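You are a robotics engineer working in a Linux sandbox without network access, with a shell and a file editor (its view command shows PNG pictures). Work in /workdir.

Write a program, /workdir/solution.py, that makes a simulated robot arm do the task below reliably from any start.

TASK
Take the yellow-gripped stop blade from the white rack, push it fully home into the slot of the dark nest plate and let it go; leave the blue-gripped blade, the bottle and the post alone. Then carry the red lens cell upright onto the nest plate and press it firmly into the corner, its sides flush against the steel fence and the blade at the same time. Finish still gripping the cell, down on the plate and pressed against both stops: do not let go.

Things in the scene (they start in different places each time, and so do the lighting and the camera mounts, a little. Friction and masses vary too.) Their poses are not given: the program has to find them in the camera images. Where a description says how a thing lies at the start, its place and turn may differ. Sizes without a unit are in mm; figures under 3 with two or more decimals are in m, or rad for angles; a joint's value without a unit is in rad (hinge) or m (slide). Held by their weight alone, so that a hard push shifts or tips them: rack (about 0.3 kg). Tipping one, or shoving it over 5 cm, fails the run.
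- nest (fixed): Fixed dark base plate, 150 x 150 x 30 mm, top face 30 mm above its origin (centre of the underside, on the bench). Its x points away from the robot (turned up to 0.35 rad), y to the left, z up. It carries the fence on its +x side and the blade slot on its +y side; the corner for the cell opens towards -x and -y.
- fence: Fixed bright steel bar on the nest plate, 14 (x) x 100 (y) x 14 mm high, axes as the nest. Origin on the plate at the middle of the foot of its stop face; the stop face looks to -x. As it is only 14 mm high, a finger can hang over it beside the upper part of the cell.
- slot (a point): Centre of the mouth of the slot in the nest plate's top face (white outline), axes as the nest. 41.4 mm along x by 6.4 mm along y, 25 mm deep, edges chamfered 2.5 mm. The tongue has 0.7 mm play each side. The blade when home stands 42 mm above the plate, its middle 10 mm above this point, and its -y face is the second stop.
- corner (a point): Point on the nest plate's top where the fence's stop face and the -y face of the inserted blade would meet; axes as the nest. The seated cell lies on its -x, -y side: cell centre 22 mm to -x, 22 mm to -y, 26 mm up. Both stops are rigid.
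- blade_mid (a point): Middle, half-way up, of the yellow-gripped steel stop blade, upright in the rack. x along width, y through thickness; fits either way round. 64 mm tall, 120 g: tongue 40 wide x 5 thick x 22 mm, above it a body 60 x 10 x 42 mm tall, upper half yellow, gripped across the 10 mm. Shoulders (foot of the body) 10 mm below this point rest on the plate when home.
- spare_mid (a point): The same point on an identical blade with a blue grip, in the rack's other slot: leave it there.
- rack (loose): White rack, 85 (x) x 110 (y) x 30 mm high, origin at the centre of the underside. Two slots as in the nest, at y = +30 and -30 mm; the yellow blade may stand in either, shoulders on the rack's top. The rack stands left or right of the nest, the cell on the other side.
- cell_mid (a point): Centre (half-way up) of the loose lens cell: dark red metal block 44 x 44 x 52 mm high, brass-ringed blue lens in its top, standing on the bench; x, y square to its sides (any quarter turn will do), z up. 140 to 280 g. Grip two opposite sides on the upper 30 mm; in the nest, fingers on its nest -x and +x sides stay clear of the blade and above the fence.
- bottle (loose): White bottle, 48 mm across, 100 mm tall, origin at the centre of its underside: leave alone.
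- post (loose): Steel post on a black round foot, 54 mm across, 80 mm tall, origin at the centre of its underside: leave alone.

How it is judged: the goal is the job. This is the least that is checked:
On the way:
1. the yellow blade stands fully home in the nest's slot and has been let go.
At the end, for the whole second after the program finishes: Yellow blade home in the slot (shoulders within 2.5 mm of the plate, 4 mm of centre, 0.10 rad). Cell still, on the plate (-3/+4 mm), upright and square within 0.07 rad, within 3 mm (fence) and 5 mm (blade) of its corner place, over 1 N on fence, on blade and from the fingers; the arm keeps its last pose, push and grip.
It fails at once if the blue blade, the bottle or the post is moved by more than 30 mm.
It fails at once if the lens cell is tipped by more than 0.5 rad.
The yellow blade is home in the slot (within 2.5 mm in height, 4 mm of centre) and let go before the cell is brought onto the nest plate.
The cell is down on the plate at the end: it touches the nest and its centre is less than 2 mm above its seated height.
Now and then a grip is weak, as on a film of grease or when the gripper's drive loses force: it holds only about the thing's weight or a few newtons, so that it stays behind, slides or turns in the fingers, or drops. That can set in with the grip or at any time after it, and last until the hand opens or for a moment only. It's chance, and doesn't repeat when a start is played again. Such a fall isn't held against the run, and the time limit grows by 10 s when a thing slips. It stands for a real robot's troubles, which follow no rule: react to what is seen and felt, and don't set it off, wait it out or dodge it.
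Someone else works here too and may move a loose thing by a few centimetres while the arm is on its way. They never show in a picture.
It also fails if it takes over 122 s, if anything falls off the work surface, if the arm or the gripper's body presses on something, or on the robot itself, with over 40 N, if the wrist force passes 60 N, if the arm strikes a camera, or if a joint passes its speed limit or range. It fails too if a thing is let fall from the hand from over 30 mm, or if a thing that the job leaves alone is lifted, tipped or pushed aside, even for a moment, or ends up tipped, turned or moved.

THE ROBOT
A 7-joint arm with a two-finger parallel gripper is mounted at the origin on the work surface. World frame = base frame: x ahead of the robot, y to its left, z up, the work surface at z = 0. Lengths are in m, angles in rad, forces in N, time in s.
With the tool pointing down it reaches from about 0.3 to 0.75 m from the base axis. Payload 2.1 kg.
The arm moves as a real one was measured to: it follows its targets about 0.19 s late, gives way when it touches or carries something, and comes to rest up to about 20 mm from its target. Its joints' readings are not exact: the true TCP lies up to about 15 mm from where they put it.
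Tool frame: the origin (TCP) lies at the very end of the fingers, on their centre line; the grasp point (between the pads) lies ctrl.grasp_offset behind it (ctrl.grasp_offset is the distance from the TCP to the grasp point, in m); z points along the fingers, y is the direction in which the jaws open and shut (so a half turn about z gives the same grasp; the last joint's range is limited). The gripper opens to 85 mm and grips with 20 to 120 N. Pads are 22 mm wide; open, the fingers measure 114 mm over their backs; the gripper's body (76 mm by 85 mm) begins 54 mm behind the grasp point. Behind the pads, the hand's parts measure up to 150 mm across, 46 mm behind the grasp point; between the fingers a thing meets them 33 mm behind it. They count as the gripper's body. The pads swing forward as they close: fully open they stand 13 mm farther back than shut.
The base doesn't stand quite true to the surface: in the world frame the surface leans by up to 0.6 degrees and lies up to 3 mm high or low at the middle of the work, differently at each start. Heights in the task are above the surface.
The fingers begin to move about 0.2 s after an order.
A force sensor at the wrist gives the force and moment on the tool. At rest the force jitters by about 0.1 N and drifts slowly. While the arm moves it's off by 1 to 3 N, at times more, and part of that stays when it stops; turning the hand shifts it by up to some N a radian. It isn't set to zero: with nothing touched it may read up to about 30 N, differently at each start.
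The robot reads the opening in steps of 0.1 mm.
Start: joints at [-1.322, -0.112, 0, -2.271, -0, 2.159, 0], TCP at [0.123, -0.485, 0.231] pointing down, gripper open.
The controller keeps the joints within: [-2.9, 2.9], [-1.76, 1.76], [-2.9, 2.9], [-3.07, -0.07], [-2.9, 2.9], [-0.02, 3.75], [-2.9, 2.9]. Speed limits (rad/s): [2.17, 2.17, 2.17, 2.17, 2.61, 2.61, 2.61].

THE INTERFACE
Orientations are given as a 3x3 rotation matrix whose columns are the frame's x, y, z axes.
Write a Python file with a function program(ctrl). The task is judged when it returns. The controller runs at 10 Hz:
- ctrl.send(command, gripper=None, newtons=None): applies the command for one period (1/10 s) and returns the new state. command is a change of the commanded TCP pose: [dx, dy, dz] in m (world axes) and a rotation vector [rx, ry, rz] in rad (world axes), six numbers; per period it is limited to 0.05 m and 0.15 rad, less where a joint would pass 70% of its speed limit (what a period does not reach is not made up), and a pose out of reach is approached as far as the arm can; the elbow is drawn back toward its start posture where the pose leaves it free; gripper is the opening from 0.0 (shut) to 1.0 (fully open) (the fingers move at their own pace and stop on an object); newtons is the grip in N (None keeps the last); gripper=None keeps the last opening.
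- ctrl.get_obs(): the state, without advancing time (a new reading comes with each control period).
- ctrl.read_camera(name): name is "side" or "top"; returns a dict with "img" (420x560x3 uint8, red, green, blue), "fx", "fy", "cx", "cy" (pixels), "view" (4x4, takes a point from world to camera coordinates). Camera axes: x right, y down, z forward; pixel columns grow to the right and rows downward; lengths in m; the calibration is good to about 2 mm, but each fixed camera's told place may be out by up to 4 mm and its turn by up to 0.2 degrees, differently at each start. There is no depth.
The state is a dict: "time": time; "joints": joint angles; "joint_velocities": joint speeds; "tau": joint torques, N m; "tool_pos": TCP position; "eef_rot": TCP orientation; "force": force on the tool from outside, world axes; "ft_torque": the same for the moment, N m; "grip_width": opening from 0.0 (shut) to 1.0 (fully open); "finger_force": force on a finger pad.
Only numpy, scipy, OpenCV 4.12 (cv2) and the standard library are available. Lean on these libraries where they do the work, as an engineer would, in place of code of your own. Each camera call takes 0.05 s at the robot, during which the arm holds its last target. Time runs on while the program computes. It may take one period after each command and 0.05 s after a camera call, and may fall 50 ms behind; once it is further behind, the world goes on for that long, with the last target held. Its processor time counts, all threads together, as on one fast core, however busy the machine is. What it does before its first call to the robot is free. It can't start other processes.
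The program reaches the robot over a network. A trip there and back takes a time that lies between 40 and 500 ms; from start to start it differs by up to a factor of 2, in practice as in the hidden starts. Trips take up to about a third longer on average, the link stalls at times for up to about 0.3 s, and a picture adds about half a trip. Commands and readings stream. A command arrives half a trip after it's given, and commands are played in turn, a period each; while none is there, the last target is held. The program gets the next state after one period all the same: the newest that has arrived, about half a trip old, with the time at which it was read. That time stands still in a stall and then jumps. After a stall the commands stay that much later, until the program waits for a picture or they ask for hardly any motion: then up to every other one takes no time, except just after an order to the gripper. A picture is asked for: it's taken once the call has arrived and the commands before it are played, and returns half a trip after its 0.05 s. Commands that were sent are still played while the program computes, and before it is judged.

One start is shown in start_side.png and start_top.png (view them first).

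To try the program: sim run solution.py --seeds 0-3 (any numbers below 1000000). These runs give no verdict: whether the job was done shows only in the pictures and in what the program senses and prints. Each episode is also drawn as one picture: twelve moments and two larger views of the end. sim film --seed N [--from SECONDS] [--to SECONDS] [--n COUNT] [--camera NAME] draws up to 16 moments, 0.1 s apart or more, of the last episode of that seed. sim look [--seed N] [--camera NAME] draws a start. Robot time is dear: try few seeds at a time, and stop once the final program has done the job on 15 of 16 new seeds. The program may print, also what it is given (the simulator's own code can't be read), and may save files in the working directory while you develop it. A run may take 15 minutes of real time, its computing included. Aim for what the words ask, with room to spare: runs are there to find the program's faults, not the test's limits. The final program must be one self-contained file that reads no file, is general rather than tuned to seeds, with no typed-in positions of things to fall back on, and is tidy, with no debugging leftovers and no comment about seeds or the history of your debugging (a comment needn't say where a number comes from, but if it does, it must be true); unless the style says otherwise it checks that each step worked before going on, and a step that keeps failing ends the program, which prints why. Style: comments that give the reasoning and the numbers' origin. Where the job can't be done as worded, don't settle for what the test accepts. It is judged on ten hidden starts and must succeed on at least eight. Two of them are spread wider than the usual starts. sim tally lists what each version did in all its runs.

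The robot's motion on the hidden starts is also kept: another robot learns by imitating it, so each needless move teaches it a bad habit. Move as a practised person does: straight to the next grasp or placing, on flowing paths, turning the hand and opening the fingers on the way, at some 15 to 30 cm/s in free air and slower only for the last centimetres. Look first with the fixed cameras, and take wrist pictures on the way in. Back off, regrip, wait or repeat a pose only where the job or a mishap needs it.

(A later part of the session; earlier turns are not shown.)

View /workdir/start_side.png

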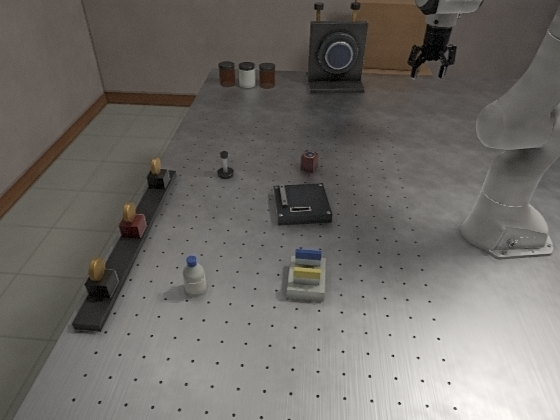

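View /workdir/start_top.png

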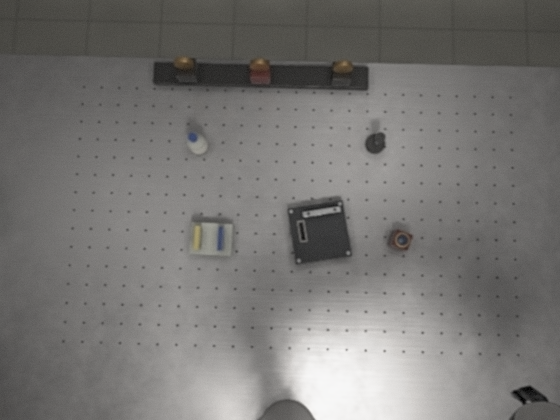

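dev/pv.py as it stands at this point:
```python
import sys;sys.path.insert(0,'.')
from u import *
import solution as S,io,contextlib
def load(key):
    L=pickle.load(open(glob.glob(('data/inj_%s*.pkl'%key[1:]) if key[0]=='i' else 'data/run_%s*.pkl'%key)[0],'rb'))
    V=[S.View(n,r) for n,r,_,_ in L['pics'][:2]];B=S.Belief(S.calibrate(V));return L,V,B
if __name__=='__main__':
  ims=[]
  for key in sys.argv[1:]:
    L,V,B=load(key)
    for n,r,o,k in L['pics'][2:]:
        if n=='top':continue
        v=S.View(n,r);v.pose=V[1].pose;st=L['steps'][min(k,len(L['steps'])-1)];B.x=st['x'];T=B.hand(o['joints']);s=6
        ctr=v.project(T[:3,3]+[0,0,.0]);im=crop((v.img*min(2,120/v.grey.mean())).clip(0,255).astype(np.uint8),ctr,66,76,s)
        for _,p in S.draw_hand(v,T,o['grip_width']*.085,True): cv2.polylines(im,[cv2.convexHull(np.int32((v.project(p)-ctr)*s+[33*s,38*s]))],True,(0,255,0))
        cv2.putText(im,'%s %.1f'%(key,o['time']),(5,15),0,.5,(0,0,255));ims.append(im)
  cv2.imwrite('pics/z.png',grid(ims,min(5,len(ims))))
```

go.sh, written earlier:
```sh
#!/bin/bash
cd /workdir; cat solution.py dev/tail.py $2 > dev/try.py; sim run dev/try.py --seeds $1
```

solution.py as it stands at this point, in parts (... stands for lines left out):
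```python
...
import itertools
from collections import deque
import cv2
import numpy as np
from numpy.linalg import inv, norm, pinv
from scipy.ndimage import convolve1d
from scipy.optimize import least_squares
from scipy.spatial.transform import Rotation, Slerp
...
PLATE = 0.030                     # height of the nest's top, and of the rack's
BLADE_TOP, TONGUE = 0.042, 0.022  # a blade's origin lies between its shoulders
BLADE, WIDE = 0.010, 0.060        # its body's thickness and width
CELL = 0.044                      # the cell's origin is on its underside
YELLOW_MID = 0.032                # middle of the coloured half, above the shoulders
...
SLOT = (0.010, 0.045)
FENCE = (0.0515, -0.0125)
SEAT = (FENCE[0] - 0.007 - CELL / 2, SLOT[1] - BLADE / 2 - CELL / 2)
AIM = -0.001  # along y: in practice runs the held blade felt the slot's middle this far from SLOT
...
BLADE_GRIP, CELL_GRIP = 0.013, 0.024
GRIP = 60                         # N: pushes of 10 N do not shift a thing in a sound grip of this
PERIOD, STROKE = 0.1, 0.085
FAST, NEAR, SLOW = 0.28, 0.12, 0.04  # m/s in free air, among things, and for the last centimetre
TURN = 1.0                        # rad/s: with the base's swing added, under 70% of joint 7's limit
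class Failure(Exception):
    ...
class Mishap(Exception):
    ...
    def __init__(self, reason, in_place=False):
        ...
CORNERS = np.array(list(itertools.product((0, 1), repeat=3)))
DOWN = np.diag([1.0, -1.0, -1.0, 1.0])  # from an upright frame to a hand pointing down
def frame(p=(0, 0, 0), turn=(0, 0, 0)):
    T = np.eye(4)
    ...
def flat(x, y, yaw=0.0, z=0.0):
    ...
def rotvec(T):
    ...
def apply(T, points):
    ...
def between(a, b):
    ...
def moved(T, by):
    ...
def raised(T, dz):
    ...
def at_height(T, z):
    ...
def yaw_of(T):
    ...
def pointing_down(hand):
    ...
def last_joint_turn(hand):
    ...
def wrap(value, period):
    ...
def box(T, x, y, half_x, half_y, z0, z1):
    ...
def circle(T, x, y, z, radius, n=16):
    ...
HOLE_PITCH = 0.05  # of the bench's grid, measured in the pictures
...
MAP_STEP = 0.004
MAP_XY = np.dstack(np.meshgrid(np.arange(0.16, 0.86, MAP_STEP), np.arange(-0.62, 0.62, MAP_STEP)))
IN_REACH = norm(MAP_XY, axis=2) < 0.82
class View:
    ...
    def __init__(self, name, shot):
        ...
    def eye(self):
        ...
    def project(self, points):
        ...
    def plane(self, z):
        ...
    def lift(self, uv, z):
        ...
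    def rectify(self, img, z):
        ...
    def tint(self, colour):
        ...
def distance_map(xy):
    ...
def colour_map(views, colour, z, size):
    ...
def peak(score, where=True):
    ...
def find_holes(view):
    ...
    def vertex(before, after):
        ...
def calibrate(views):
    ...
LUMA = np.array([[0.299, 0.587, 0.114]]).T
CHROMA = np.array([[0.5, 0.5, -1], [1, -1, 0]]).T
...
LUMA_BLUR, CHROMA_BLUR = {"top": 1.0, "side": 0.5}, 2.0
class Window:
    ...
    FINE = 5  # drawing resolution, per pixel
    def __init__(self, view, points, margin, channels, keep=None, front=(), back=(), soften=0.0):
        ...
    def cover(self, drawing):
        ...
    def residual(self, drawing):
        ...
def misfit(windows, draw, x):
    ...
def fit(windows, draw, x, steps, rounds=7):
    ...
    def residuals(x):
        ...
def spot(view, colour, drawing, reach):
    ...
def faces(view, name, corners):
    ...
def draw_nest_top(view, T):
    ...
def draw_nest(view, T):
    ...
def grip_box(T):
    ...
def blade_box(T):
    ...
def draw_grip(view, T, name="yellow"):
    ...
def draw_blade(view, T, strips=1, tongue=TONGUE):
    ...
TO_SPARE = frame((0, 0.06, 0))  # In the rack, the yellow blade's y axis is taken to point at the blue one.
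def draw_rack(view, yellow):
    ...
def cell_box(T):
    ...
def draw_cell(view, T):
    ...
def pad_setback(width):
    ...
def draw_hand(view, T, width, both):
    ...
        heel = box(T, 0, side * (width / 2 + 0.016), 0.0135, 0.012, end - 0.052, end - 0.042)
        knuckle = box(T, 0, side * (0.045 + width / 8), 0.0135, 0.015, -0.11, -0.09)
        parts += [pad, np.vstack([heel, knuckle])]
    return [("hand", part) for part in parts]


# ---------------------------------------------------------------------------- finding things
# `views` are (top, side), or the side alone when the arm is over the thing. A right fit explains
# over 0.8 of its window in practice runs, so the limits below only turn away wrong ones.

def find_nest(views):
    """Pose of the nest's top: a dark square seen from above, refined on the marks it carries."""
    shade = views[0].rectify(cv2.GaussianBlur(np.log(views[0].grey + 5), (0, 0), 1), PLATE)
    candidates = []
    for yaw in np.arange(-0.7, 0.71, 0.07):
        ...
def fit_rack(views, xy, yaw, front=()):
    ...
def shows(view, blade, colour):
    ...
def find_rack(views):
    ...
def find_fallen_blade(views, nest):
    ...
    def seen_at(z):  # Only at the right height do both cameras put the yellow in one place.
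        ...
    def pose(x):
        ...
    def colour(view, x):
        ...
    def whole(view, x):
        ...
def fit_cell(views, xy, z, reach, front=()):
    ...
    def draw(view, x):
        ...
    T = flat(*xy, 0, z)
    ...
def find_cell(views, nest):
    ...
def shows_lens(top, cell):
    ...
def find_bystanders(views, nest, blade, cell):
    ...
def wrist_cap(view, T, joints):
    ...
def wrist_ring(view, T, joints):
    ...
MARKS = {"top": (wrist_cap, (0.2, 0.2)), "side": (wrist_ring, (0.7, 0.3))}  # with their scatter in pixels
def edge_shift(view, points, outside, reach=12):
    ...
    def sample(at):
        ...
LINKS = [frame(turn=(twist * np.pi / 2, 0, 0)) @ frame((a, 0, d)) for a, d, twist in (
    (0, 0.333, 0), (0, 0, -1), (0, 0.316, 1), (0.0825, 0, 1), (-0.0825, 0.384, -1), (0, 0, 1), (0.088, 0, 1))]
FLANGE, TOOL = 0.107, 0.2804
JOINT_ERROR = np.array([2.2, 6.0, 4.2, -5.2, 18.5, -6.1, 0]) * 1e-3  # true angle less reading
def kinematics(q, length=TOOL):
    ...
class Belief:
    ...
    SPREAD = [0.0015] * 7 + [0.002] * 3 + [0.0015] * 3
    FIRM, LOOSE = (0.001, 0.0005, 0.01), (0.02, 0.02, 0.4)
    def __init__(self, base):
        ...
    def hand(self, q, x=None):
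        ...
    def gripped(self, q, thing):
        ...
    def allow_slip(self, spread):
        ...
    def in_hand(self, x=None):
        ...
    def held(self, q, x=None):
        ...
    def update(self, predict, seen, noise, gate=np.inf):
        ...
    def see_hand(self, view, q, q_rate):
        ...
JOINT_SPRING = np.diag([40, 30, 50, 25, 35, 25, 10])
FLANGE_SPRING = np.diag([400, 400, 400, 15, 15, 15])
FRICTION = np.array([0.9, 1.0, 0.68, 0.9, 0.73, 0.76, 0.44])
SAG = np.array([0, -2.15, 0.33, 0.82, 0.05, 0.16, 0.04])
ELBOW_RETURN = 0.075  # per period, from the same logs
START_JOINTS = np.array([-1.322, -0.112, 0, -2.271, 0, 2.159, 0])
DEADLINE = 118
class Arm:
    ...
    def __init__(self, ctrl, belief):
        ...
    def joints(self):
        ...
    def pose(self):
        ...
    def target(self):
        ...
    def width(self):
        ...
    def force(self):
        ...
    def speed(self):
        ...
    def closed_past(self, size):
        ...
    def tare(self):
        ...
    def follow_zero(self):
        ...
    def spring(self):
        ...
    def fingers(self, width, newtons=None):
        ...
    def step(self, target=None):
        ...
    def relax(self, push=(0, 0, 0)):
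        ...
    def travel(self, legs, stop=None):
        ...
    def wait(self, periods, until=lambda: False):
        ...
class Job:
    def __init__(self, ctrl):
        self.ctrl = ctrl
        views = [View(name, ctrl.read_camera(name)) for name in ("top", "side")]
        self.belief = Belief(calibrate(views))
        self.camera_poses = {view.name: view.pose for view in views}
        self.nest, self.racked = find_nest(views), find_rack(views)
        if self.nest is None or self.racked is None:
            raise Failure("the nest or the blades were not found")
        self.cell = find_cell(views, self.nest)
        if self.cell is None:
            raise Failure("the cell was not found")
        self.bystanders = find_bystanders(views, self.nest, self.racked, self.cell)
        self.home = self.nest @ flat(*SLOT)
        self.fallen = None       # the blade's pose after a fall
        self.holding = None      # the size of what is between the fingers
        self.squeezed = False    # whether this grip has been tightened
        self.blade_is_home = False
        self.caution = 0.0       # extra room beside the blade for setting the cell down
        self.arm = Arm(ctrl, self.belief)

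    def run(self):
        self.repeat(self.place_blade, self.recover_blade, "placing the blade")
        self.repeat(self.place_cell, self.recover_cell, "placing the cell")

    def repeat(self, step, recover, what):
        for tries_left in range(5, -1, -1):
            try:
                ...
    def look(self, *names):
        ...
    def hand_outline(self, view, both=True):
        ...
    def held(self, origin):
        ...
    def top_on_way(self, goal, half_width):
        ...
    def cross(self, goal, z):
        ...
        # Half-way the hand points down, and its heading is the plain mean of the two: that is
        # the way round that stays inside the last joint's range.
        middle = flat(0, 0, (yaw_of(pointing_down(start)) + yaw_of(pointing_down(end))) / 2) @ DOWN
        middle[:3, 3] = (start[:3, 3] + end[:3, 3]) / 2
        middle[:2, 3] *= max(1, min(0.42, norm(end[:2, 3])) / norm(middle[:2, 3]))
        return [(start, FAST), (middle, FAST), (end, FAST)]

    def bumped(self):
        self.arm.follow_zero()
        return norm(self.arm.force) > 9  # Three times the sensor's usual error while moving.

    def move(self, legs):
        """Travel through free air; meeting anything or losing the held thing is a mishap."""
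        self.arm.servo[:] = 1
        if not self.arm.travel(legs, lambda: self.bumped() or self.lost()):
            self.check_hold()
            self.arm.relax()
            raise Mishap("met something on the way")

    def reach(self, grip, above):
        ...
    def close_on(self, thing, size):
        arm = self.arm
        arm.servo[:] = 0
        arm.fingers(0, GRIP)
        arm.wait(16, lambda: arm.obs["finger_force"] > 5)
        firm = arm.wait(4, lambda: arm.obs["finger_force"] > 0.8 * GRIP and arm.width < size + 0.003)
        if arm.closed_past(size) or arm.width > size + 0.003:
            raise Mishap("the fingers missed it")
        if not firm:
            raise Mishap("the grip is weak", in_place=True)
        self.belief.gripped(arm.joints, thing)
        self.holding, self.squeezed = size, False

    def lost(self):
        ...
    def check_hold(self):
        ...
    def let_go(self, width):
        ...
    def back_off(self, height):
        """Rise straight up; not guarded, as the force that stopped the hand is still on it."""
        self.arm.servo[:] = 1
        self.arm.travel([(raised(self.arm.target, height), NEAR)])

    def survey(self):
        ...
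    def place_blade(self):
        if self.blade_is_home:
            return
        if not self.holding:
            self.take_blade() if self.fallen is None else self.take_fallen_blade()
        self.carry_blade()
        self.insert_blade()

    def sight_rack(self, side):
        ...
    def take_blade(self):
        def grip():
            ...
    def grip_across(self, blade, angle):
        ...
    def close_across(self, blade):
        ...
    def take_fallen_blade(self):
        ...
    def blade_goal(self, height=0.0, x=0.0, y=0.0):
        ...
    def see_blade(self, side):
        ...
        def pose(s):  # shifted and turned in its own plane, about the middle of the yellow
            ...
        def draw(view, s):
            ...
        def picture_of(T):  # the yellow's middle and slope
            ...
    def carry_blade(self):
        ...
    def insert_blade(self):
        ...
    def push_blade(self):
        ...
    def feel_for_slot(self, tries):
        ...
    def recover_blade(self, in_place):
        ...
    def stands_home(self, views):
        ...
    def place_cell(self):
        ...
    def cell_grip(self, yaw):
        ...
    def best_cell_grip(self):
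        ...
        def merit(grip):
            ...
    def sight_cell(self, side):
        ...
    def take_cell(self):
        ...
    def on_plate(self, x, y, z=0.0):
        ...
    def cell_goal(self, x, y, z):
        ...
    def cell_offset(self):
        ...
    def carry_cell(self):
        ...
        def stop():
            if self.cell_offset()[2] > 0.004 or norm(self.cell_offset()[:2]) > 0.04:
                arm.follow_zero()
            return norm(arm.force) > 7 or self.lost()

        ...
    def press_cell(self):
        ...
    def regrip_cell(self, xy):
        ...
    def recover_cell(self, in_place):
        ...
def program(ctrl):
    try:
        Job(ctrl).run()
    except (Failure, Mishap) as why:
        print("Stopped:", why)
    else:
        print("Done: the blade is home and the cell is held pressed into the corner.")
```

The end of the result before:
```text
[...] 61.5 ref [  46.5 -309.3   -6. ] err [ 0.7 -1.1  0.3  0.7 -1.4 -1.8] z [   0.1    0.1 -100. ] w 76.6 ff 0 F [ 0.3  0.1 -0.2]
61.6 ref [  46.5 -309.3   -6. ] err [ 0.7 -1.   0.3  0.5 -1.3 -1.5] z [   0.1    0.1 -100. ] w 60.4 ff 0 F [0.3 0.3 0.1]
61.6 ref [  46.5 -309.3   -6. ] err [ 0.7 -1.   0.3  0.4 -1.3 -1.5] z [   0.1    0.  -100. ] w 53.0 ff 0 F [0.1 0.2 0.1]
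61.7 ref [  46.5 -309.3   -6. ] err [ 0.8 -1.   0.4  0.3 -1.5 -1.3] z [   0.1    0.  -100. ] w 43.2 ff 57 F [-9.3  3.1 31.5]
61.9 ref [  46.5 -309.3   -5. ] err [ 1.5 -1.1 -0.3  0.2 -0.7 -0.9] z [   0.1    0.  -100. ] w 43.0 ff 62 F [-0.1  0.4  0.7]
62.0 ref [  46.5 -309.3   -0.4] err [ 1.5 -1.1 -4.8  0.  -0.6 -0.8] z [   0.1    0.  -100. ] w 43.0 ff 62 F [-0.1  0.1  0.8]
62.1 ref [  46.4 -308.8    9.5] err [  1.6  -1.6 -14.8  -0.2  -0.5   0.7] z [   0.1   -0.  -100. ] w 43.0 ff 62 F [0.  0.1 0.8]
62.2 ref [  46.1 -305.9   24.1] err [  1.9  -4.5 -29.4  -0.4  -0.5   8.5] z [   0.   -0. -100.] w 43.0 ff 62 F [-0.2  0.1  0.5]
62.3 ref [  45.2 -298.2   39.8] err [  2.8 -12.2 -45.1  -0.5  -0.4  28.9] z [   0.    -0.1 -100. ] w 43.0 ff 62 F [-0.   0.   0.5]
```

```bash
cd /workdir && python3 - <<'E'
import pickle,glob,numpy as np
np.set_printoptions(precision=0,suppress=True,linewidth=200)
for f in sorted(glob.glob('/workdir/data/run_*.pkl')+glob.glob('/workdir/data/inj_*.pkl')):
    L=pickle.load(open(f,'rb'));S=L['steps']
    ff=np.array([s['obs']['finger_force'] for s in S]);F=np.array([s['obs']['force']-s['zero'] for s in S])
    for i in np.nonzero((ff[1:]>48)&(ff[:-1]<=5))[0]+1:
        print(f[-16:-8],'%.0f'%(S[i]['obs']['grip_width']*85),np.linalg.norm(F[i:i+12],axis=1),F[i+1])
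E
```

View /workdir/pics/film_42_16.png

```text
inj_0a97 9 [1. 0. 1. 0. 0. 1. 1. 1. 1. 1. 1. 0.] [ 0. -0.  0.]
inj_0a97 57 [1. 1. 1. 1. 0. 0. 0. 0. 0. 1. 1. 1.] [ 0.  0. -1.]
inj_0a97 57 [0. 0. 1. 1. 1. 0. 0. 1. 1. 1. 1. 0.] [-0.  0. -0.]
inj_0a97 56 [1. 1. 1. 0. 1. 1. 0. 0. 0. 1. 1. 1.] [-0.  0. -1.]
inj_0a97 43 [33.  1.  1.  1.  1.  1.  2.  3.  4.  3.  3.  2.] [0. 0. 1.]
inj_0c1d 9 [1. 1. 0. 0. 0. 0. 2. 2. 1. 1. 1. 1.] [0. 0. 1.]
inj_0c1d 58 [1. 1. 2. 2. 2. 1. 1. 2. 2. 3. 3. 2.] [ 0. -0. -1.]
inj_0c1d 57 [1. 2. 2. 2. 2. 1. 2. 2. 2. 2. 2. 2.] [ 0. -0. -2.]
inj_0c1d 57 [1. 4. 3. 2. 2. 1. 1. 2. 3. 3. 3. 2.] [-0. -0.  4.]
inj_0c1d 57 [2. 2. 1. 1. 1. 1. 1. 0. 0. 1. 0. 1.] [-0. -0. -2.]
inj_0c1d 43 [2. 3. 2. 1. 1. 1. 2. 2. 2. 2. 1. 1.] [ 0. -0. -3.]
inj_3e14 56 [1. 1. 1. 1. 1. 0. 0. 1. 1. 1. 1. 1.] [ 0. -0. -1.]
inj_3e14 56 [12.  6.  6.  6.  6.  2.  1.  1.  1.  1.  1.  1.] [-3. -0.  5.]
inj_3e14 43 [1. 1. 0. 1. 0. 2. 1. 2. 1. 1. 1. 1.] [-1. -0.  0.]
inj_7a69 9 [4. 1. 1. 1. 1. 2. 2. 2. 1. 2. 2. 1.] [0. 0. 1.]
inj_7a69 43 [1. 2. 0. 1. 1. 2. 2. 3. 3. 2. 2. 1.] [ 0.  0. -2.]
run_0a97 9 [2. 2. 1. 1. 1. 1. 2. 2. 2. 2. 3. 2.] [-1. -0. -2.]
run_0c1d 43 [2. 3. 2. 2. 1. 2. 3. 3. 3. 3. 3. 1.] [ 0. -0. -3.]
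run_0c1d 43 [1. 2. 2. 1. 0. 0. 0. 1. 1. 1. 1. 2.] [ 0. -0. -2.]
run_11b8 9 [1. 0. 0. 0. 0. 1. 1. 1. 1. 1. 1. 1.] [-0. -0. -0.]
run_11b8 43 [1. 2. 1. 2. 2. 2. 2. 2. 2. 2. 1. 1.] [ 0. -0. -1.]
run_1467 9 [4. 2. 1. 1. 1. 1. 1. 2. 2. 3. 3. 3.] [-1. -0. -1.]
run_1467 43 [3. 2. 3. 2. 2. 1. 1. 1. 2. 3. 3. 2.] [2. 0. 0.]
run_1ee4 9 [1. 1. 0. 1. 0. 1. 1. 1. 1. 0. 1. 1.] [ 0. -0. -1.]
run_3e14 9 [1. 1. 0. 0. 0. 1. 1. 0. 1. 1. 0. 1.] [-0.  0. -1.]
run_3e14 43 [2. 1. 1. 1. 1. 1. 1. 1. 1. 2. 2. 3.] [-0.  0. -1.]
run_414d 9 [1. 1. 1. 0. 0. 1. 1. 1. 1. 1. 1. 0.] [ 0. -0. -1.]
run_414d 43 [1. 1. 0. 2. 2. 2. 1. 2. 2. 2. 2. 1.] [ 0.  0. -1.]
run_4559 9 [1. 1. 0. 0. 0. 1. 1. 1. 1. 1. 1. 1.] [ 0. -0. -1.]
run_4559 43 [0. 2. 0. 3. 3. 2. 2. 2. 2. 2. 1. 1.] [-0. -0. -2.]
run_57fd 9 [7. 0. 2. 2. 0. 2. 2. 2. 2. 2. 1. 0.] [ 0.  0. -0.]
run_57fd 43 [0. 2. 1. 1. 1. 1. 1. 1. 1. 1. 1. 3.] [ 0.  0. -2.]
run_751e 9 [1. 1. 1. 2. 1. 1. 1. 1. 1. 1. 0. 1.] [ 0. -0. -1.]
run_751e 43 [1. 1. 1. 1. 1. 1. 1. 2. 2. 1. 1. 2.] [ 0.  1. -1.]
run_751e 43 [1. 2. 2. 2. 2. 2. 1. 2. 2. 3. 3. 3.] [-0.  0. -1.]
run_7be7 43 [1. 2. 1. 2. 2. 2. 0. 2. 2. 3. 2. 1.] [-0.  0. -2.]
run_82c8 9 [1. 0. 1. 1. 0. 1. 1. 2. 2. 1. 1. 1.] [-0. -0. -0.]
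run_82c8 43 [1. 2. 2. 2. 2. 2. 1. 2. 2. 1. 2. 2.] [ 0.  0. -2.]
run_9baa 43 [2. 9. 0. 1. 0. 3. 3. 3. 3. 2. 1. 1.] [-1. -0.  9.]
run_a223 9 [1. 1. 1. 1. 1. 0. 1. 1. 1. 1. 1. 0.] [-0.  0.  1.]
run_a223 9 [1. 0. 0. 0. 0. 0. 2. 1. 1. 1. 1. 1.] [-0.  0.  0.]
run_cba1 9 [2. 1. 1. 1. 0. 1. 1. 1. 1. 1. 1. 1.] [ 1. -0. -1.]
run_cba1 43 [2. 1. 1. 1. 1. 1. 1. 1. 1. 1. 1. 1.] [-0.  0. -1.]
run_ef5b 9 [4. 1. 1. 1. 1. 1. 1. 1. 1. 1. 1. 1.] [ 0.  0. -1.]
run_ef5b 43 [1. 2. 1. 2. 2. 3. 3. 3. 3. 3. 2. 1.] [-1.  0. -2.]
```

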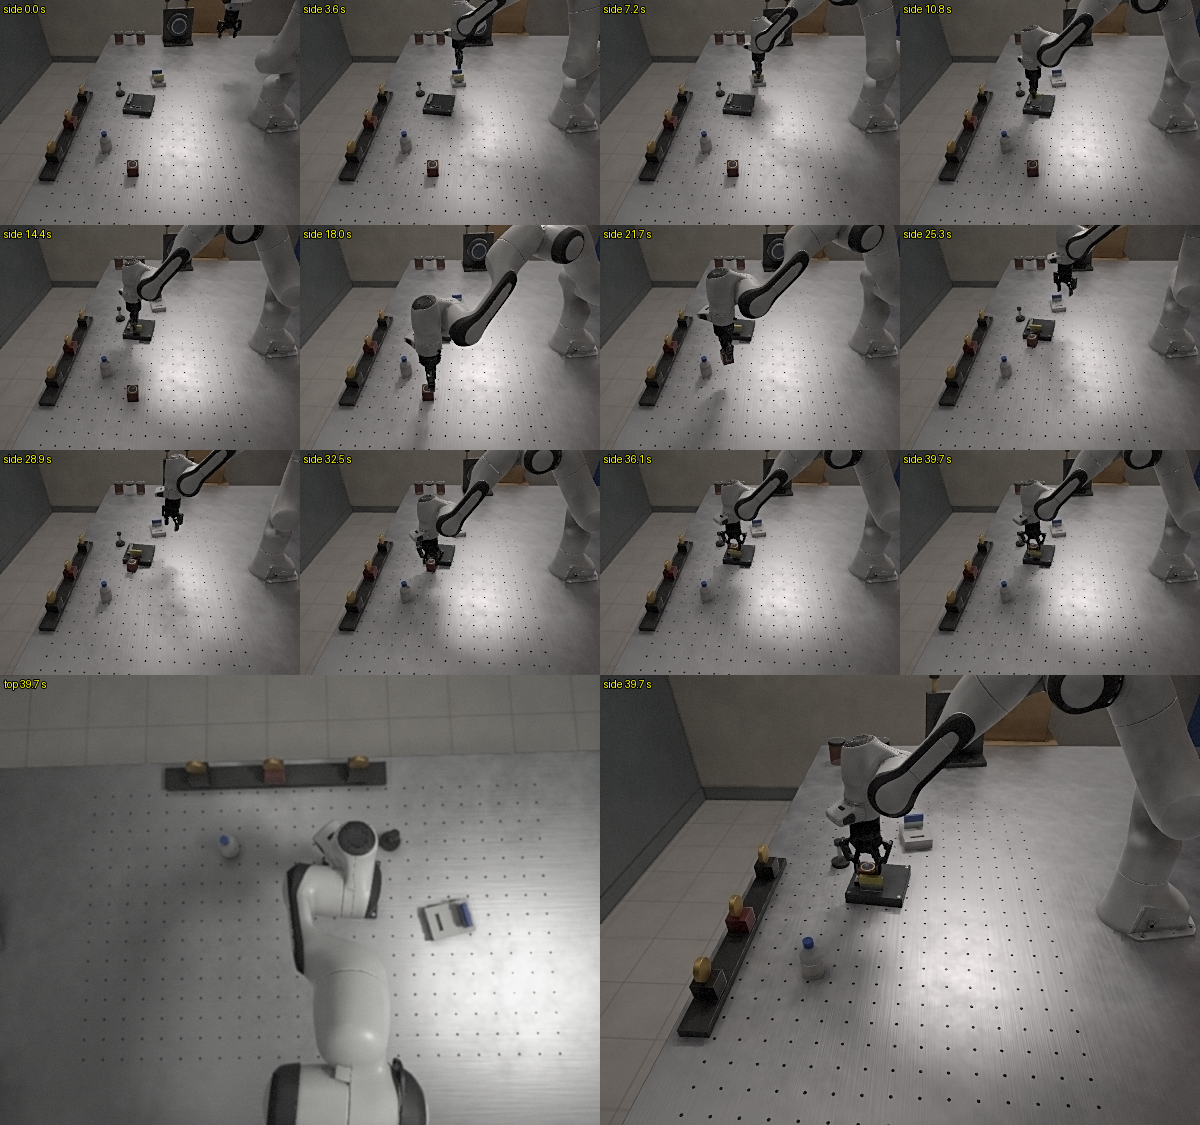

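```bash
cd /workdir && python3 - <<'E'
s=open('solution.py').read()
def R(a,b):
    global s
    assert s.count(a)==1,a
    s=s.replace(a,b)
R('''    def bumped(self):
        self.arm.follow_zero()
        return norm(self.arm.force) > 9  # Three times the sensor's usual error while moving.
''','''    def feels(self, newtons):
        """Whether the hand meets such a force; the pads' jolt as they close does not count."""
        return norm(self.arm.force) > newtons and self.arm.obs["time"] > self.closed_at + 0.35

    def bumped(self):
        self.arm.follow_zero()
        return self.feels(9)  # three times the sensor's usual error while moving
''')
R("return norm(arm.force) > 7 or self.lost()","return self.feels(7) or self.lost()")
R("self.holding, self.squeezed = size, False","self.holding, self.squeezed, self.closed_at = size, False, arm.obs[\"time\"]")
R('''        self.blade_is_home = False
        self.caution''','''        self.closed_at = -1.0    # when it was taken
        self.blade_is_home = False
        self.caution''')
open('solution.py','w').write(s)
E
awk 'length>118{print FILENAME": "FNR": "length}' solution.py; python3 -m pyflakes solution.py 2>&1 | head
cat > dev/q.py <<'E'
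from pv import *
import collections
Q=collections.defaultdict(list);f=S.fit
def g(*a,**k):
    r=f(*a,**k);Q[sys._getframe(1).f_code.co_name].append(round(r[1],2));return r
S.fit=g
for fn in glob.glob('data/run_*.pkl'):
    L,V,B=load(fn[9:13]);n=S.find_nest(V);r=S.find_rack(V);c=S.find_cell(V,n)
    print(fn[9:13],[np.round([*T[:2,3],S.yaw_of(T)],2) for T in(n,r,c)],[np.round(b[0],2) for b in S.find_bystanders(V,n,r,c)])
for k,v in Q.items():print(k,sorted(v))
E
python3 dev/q.py
```

```bash
cd /workdir && (echo "_WHAT='cell';_FRAC=0.72"; cat dev/drop.py) > dev/d4.py; dev/go.sh 15 dev/d4.py
```

```text
solution.py: 957: 120
751e [array([ 0.46, -0.05, -0.23]), array([ 0.48, -0.31,  2.91]), array([0.38, 0.37, 1.21])] [array([0.77, 0.25]), array([ 0.73, -0.19])]
414d [array([0.63, 0.09, 0.25]), array([0.59, 0.35, 0.13]), array([ 0.57, -0.35, -0.19])] [array([0.73, 0.26]), array([ 0.73, -0.27])]
3e14 [array([ 0.55, -0.04, -0.15]), array([ 0.44,  0.17, -0.28]), array([ 0.54, -0.29,  0.52])] [array([0.75, 0.25]), array([ 0.73, -0.26])]
4559 [array([ 0.5 , -0.06,  0.2 ]), array([0.51, 0.2 , 3.05]), array([ 0.46, -0.22,  0.46])] [array([0.76, 0.19]), array([ 0.69, -0.2 ])]
11b8 [array([ 0.65, -0.09,  0.19]), array([ 0.6 ,  0.25, -2.89]), array([ 0.4 , -0.3 ,  0.06])] [array([0.78, 0.23]), array([ 0.78, -0.23])]
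cba1 [array([0.61, 0.07, 0.32]), array([ 0.58, -0.29, -0.05]), array([ 0.38,  0.28, -0.09])] [array([0.69, 0.25]), array([ 0.75, -0.24])]
1ee4 [array([ 0.62, -0.02, -0.34]), array([0.57, 0.31, 2.92]), array([ 0.59, -0.34,  0.9 ])] [array([0.7, 0.2]), array([ 0.72, -0.24])]
a223 [array([ 0.52, -0.11, -0.25]), array([ 0.44, -0.3 , -2.93]), array([0.45, 0.23, 0.73])] [array([0.73, 0.22]), array([ 0.76, -0.22])]
0c1d [array([0.48, 0.04, 0.06]), array([ 0.48, -0.27, -0.19]), array([0.4 , 0.35, 1.2 ])] [array([0.78, 0.24]), array([ 0.75, -0.21])]
82c8 [array([ 0.62,  0.02, -0.29]), array([ 0.58, -0.2 ,  2.87]), array([0.53, 0.31, 0.24])] [array([0.74, 0.29]), array([ 0.78, -0.23])]
57fd [array([ 0.6 , -0.04, -0.2 ]), array([ 0.58, -0.32, -2.95]), array([0.37, 0.37, 0.92])] [array([0.75, 0.25]), array([ 0.71, -0.2 ])]
ef5b [array([ 0.54, -0.01, -0.09]), array([0.55, 0.32, 3.04]), array([ 0.47, -0.2 ,  1.32])] [array([0.75, 0.24]), array([ 0.72, -0.22])]
7be7 [array([ 0.59,  0.04, -0.17]), array([ 0.58, -0.2 ,  2.83]), array([0.53, 0.26, 0.78])] [array([ 0.78, -0.26])]
9baa [array([ 0.59, -0.06, -0.3 ]), array([ 0.57, -0.3 ,  2.95]), array([ 0.52,  0.31, -0.12])] [array([0.73, 0.26]), array([ 0.71, -0.23])]
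1467 [array([ 0.62, -0.01, -0.34]), array([ 0.57, -0.21, -3.01]), array([0.54, 0.39, 0.58])] [array([0.72, 0.25]), array([ 0.74, -0.21])]
0a97 [array([ 0.5 , -0.01, -0.32]), array([0.46, 0.25, 3.05]), array([ 0.45, -0.31,  0.5 ])] [array([0.74, 0.23]), array([ 0.78, -0.26])]
find_nest [np.float64(0.84), np.float64(0.86), np.float64(0.86), np.float64(0.87), np.float64(0.87), np.float64(0.87), np.float64(0.87), np.float64(0.88), np.float64(0.88), np.float64(0.88), np.float64(0.89), np.float64(0.89), np.float64(0.89), np.float64(0.91), np.float64(0.92), np.float64(0.92), np.float64(0.93), np.float64(0.93), np.float64(0.94), np.float64(0.95), np.float64(0.96), np.float64(0.96), np.float64(0.96), np.float64(0.96), np.float64(0.96), np.float64(0.96), np.float64(0.96), np.float64(0.97), np.float64(0.97), np.float64(0.97), np.float64(0.97), np.float64(0.97)]
fit_rack [np.float64(0.96), np.float64(0.96), np.float64(0.97), np.float64(0.97), np.float64(0.98), np.float64(0.98), np.float64(0.98), np.float64(0.98), np.float64(0.98), np.float64(0.98), np.float64(0.98), np.float64(0.99), np.float64(0.99), np.float64(0.99), np.float64(0.99), np.float64(0.99)]
fit_cell [np.float64(0.96), np.float64(0.97), np.float64(0.97), np.float64(0.97), np.float64(0.97), np.float64(0.97), np.float64(0.98), np.float64(0.98), np.float64(0.98), np.float64(0.98), np.float64(0.99), np.float64(0.99), np.float64(0.99), np.float64(0.99), np.float64(0.99), np.float64(0.99)]
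```

```text
seed 15: ran (30.41 s, 0.72 s of it while the program computed)
  peaks (forces smoothed over 0.04 s; joint_speed as a share of its limit): {'wrist_N': 14.66, 'joint_speed': 0.51}
  printed:
      6.5 sight_rack [0.4 0.4 9.5] F [-0.8 -0.6 -0.2] ff 0
      9.1 close_on [ 0.9 -0.4 -1.  -2.   3.7 -0.2] F [-0.1  0.1 -1.2] ff 62
      12.9 see_blade [ 1.3 -0.1 40.2] slip [ 0.5  0.1 -0.8] F [-0.2  0.4 -0.5] ff 62
      16.1 see_blade [-0.9 -1.  -0.1] slip [ 0.1  0.2 -0.1] F [-1.  -0.3  7.8] ff 63
      19.9 sight_cell [0.1 0.8] F [0.  0.6 0. ] ff 0
      22.3 close_on [ 1.3 -0.4  1.2 -0.  -0.   1.3] F [ 0.1 -0.  -0.6] ff 63
      DROP at [501.9 -43.9  91.5]
      25.3 WEAK True 0.0
      25.3 carry_cell [-6.1 -6.2 -0.2] F [-0.  -0.   2.8] ff 0
      25.6 WEAK False 63.2
      28.2 press_cell True [0.4 3.5 1.5] tilt [-0.3  0.8 -1.7] F [-10.2  -9.3   7.9] ff 123
    Done: the blade is home and the cell is held pressed into the corner.
    KEY 0a9790bb
seed 15 drawn, picture: /workdir/pics/film_43_15.png
1 run
```

```bash
cd /workdir && python3 - <<'E'
s=open('solution.py').read()
def R(a,b):
    global s
    assert s.count(a)==1,a
    s=s.replace(a,b)
R('''A right fit explains
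# over 0.8 of its window in practice runs, so the limits below only turn away wrong ones.''','''In a clear view a right
# fit was found to explain over 0.8 of its window, so the limits below only turn away wrong ones.''')
R('''        self.arm.servo[:] = 1
        self.arm.travel([(at_height(self.arm.target, max(0.1, self.arm.target[2, 3])), NEAR)] + self.cross(aside, 0.17))
''','''        clear = at_height(self.arm.target, max(0.1, self.arm.target[2, 3]))
        self.arm.servo[:] = 1
        self.arm.travel([(clear, NEAR)] + self.cross(aside, 0.17))
''')
R('''"placing the cell")
''','''"placing the cell")
        fence, blade, plate = self.nest[:3, :3].T @ self.arm.force * (-1, -1, 1)
        print(f"Done: the blade is home, and the hand holds the cell with {fence:.0f} N toward the fence, "
              f"{blade:.0f} N toward the blade and {plate:.0f} N down.")
''')
R('''        print("Stopped:", why)
    else:
        print("Done: the blade is home and the cell is held pressed into the corner.")
''','''        print("Stopped:", why)
''')
R('''            self.take_blade() if self.fallen is None else self.take_fallen_blade()
''','''            take = self.take_blade if self.fallen is None else self.take_fallen_blade
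            take()
''')
open('solution.py','w').write(s)
E
cp solution.py dev/v2.py; sim run solution.py --seeds 100-103
```

```text
seed 100: ran (28.16 s, 0.82 s of it while the program computed)
  peaks (forces smoothed over 0.04 s; joint_speed as a share of its limit): {'wrist_N': 17.52, 'joint_speed': 0.3}
  printed:
    Done: the blade is home, and the hand holds the cell with 12 N toward the fence, 10 N toward the blade and 9 N down.
seed 101: ran (26.89 s, 0.72 s of it while the program computed)
  peaks (forces smoothed over 0.04 s; joint_speed as a share of its limit): {'wrist_N': 15.43, 'joint_speed': 0.31}
  printed:
    Done: the blade is home, and the hand holds the cell with 11 N toward the fence, 10 N toward the blade and 7 N down.
seed 102: ran (32.69 s, 0.92 s of it while the program computed)
  peaks (forces smoothed over 0.04 s; joint_speed as a share of its limit): {'wrist_N': 15.36, 'joint_speed': 0.52}; upsets: ['cell was moved 26 mm at 21.5 s']
  printed:
    15.4 s, placing the blade: the blade is in the slot but was not seen to be home
    Done: the blade is home, and the hand holds the cell with 11 N toward the fence, 9 N toward the blade and 8 N down.
seed 103: ran (39.95 s, 0.97 s of it while the program computed)
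  peaks (forces smoothed over 0.04 s; joint_speed as a share of its limit): {'wrist_N': 13.91, 'joint_speed': 0.4}; upsets: ['cell was moved 18 mm at 17.5 s']
  printed:
    21.6 s, placing the cell: the fingers missed it
    Done: the blade is home, and the hand holds the cell with 10 N toward the fence, 8 N toward the blade and 5 N down.
seed 100 drawn, picture: /workdir/pics/film_47_100.png
seed 101 drawn, picture: /workdir/pics/film_47_101.png
seed 102 drawn, picture: /workdir/pics/film_47_102.png
seed 103 drawn, picture: /workdir/pics/film_47_103.png
4 run
```

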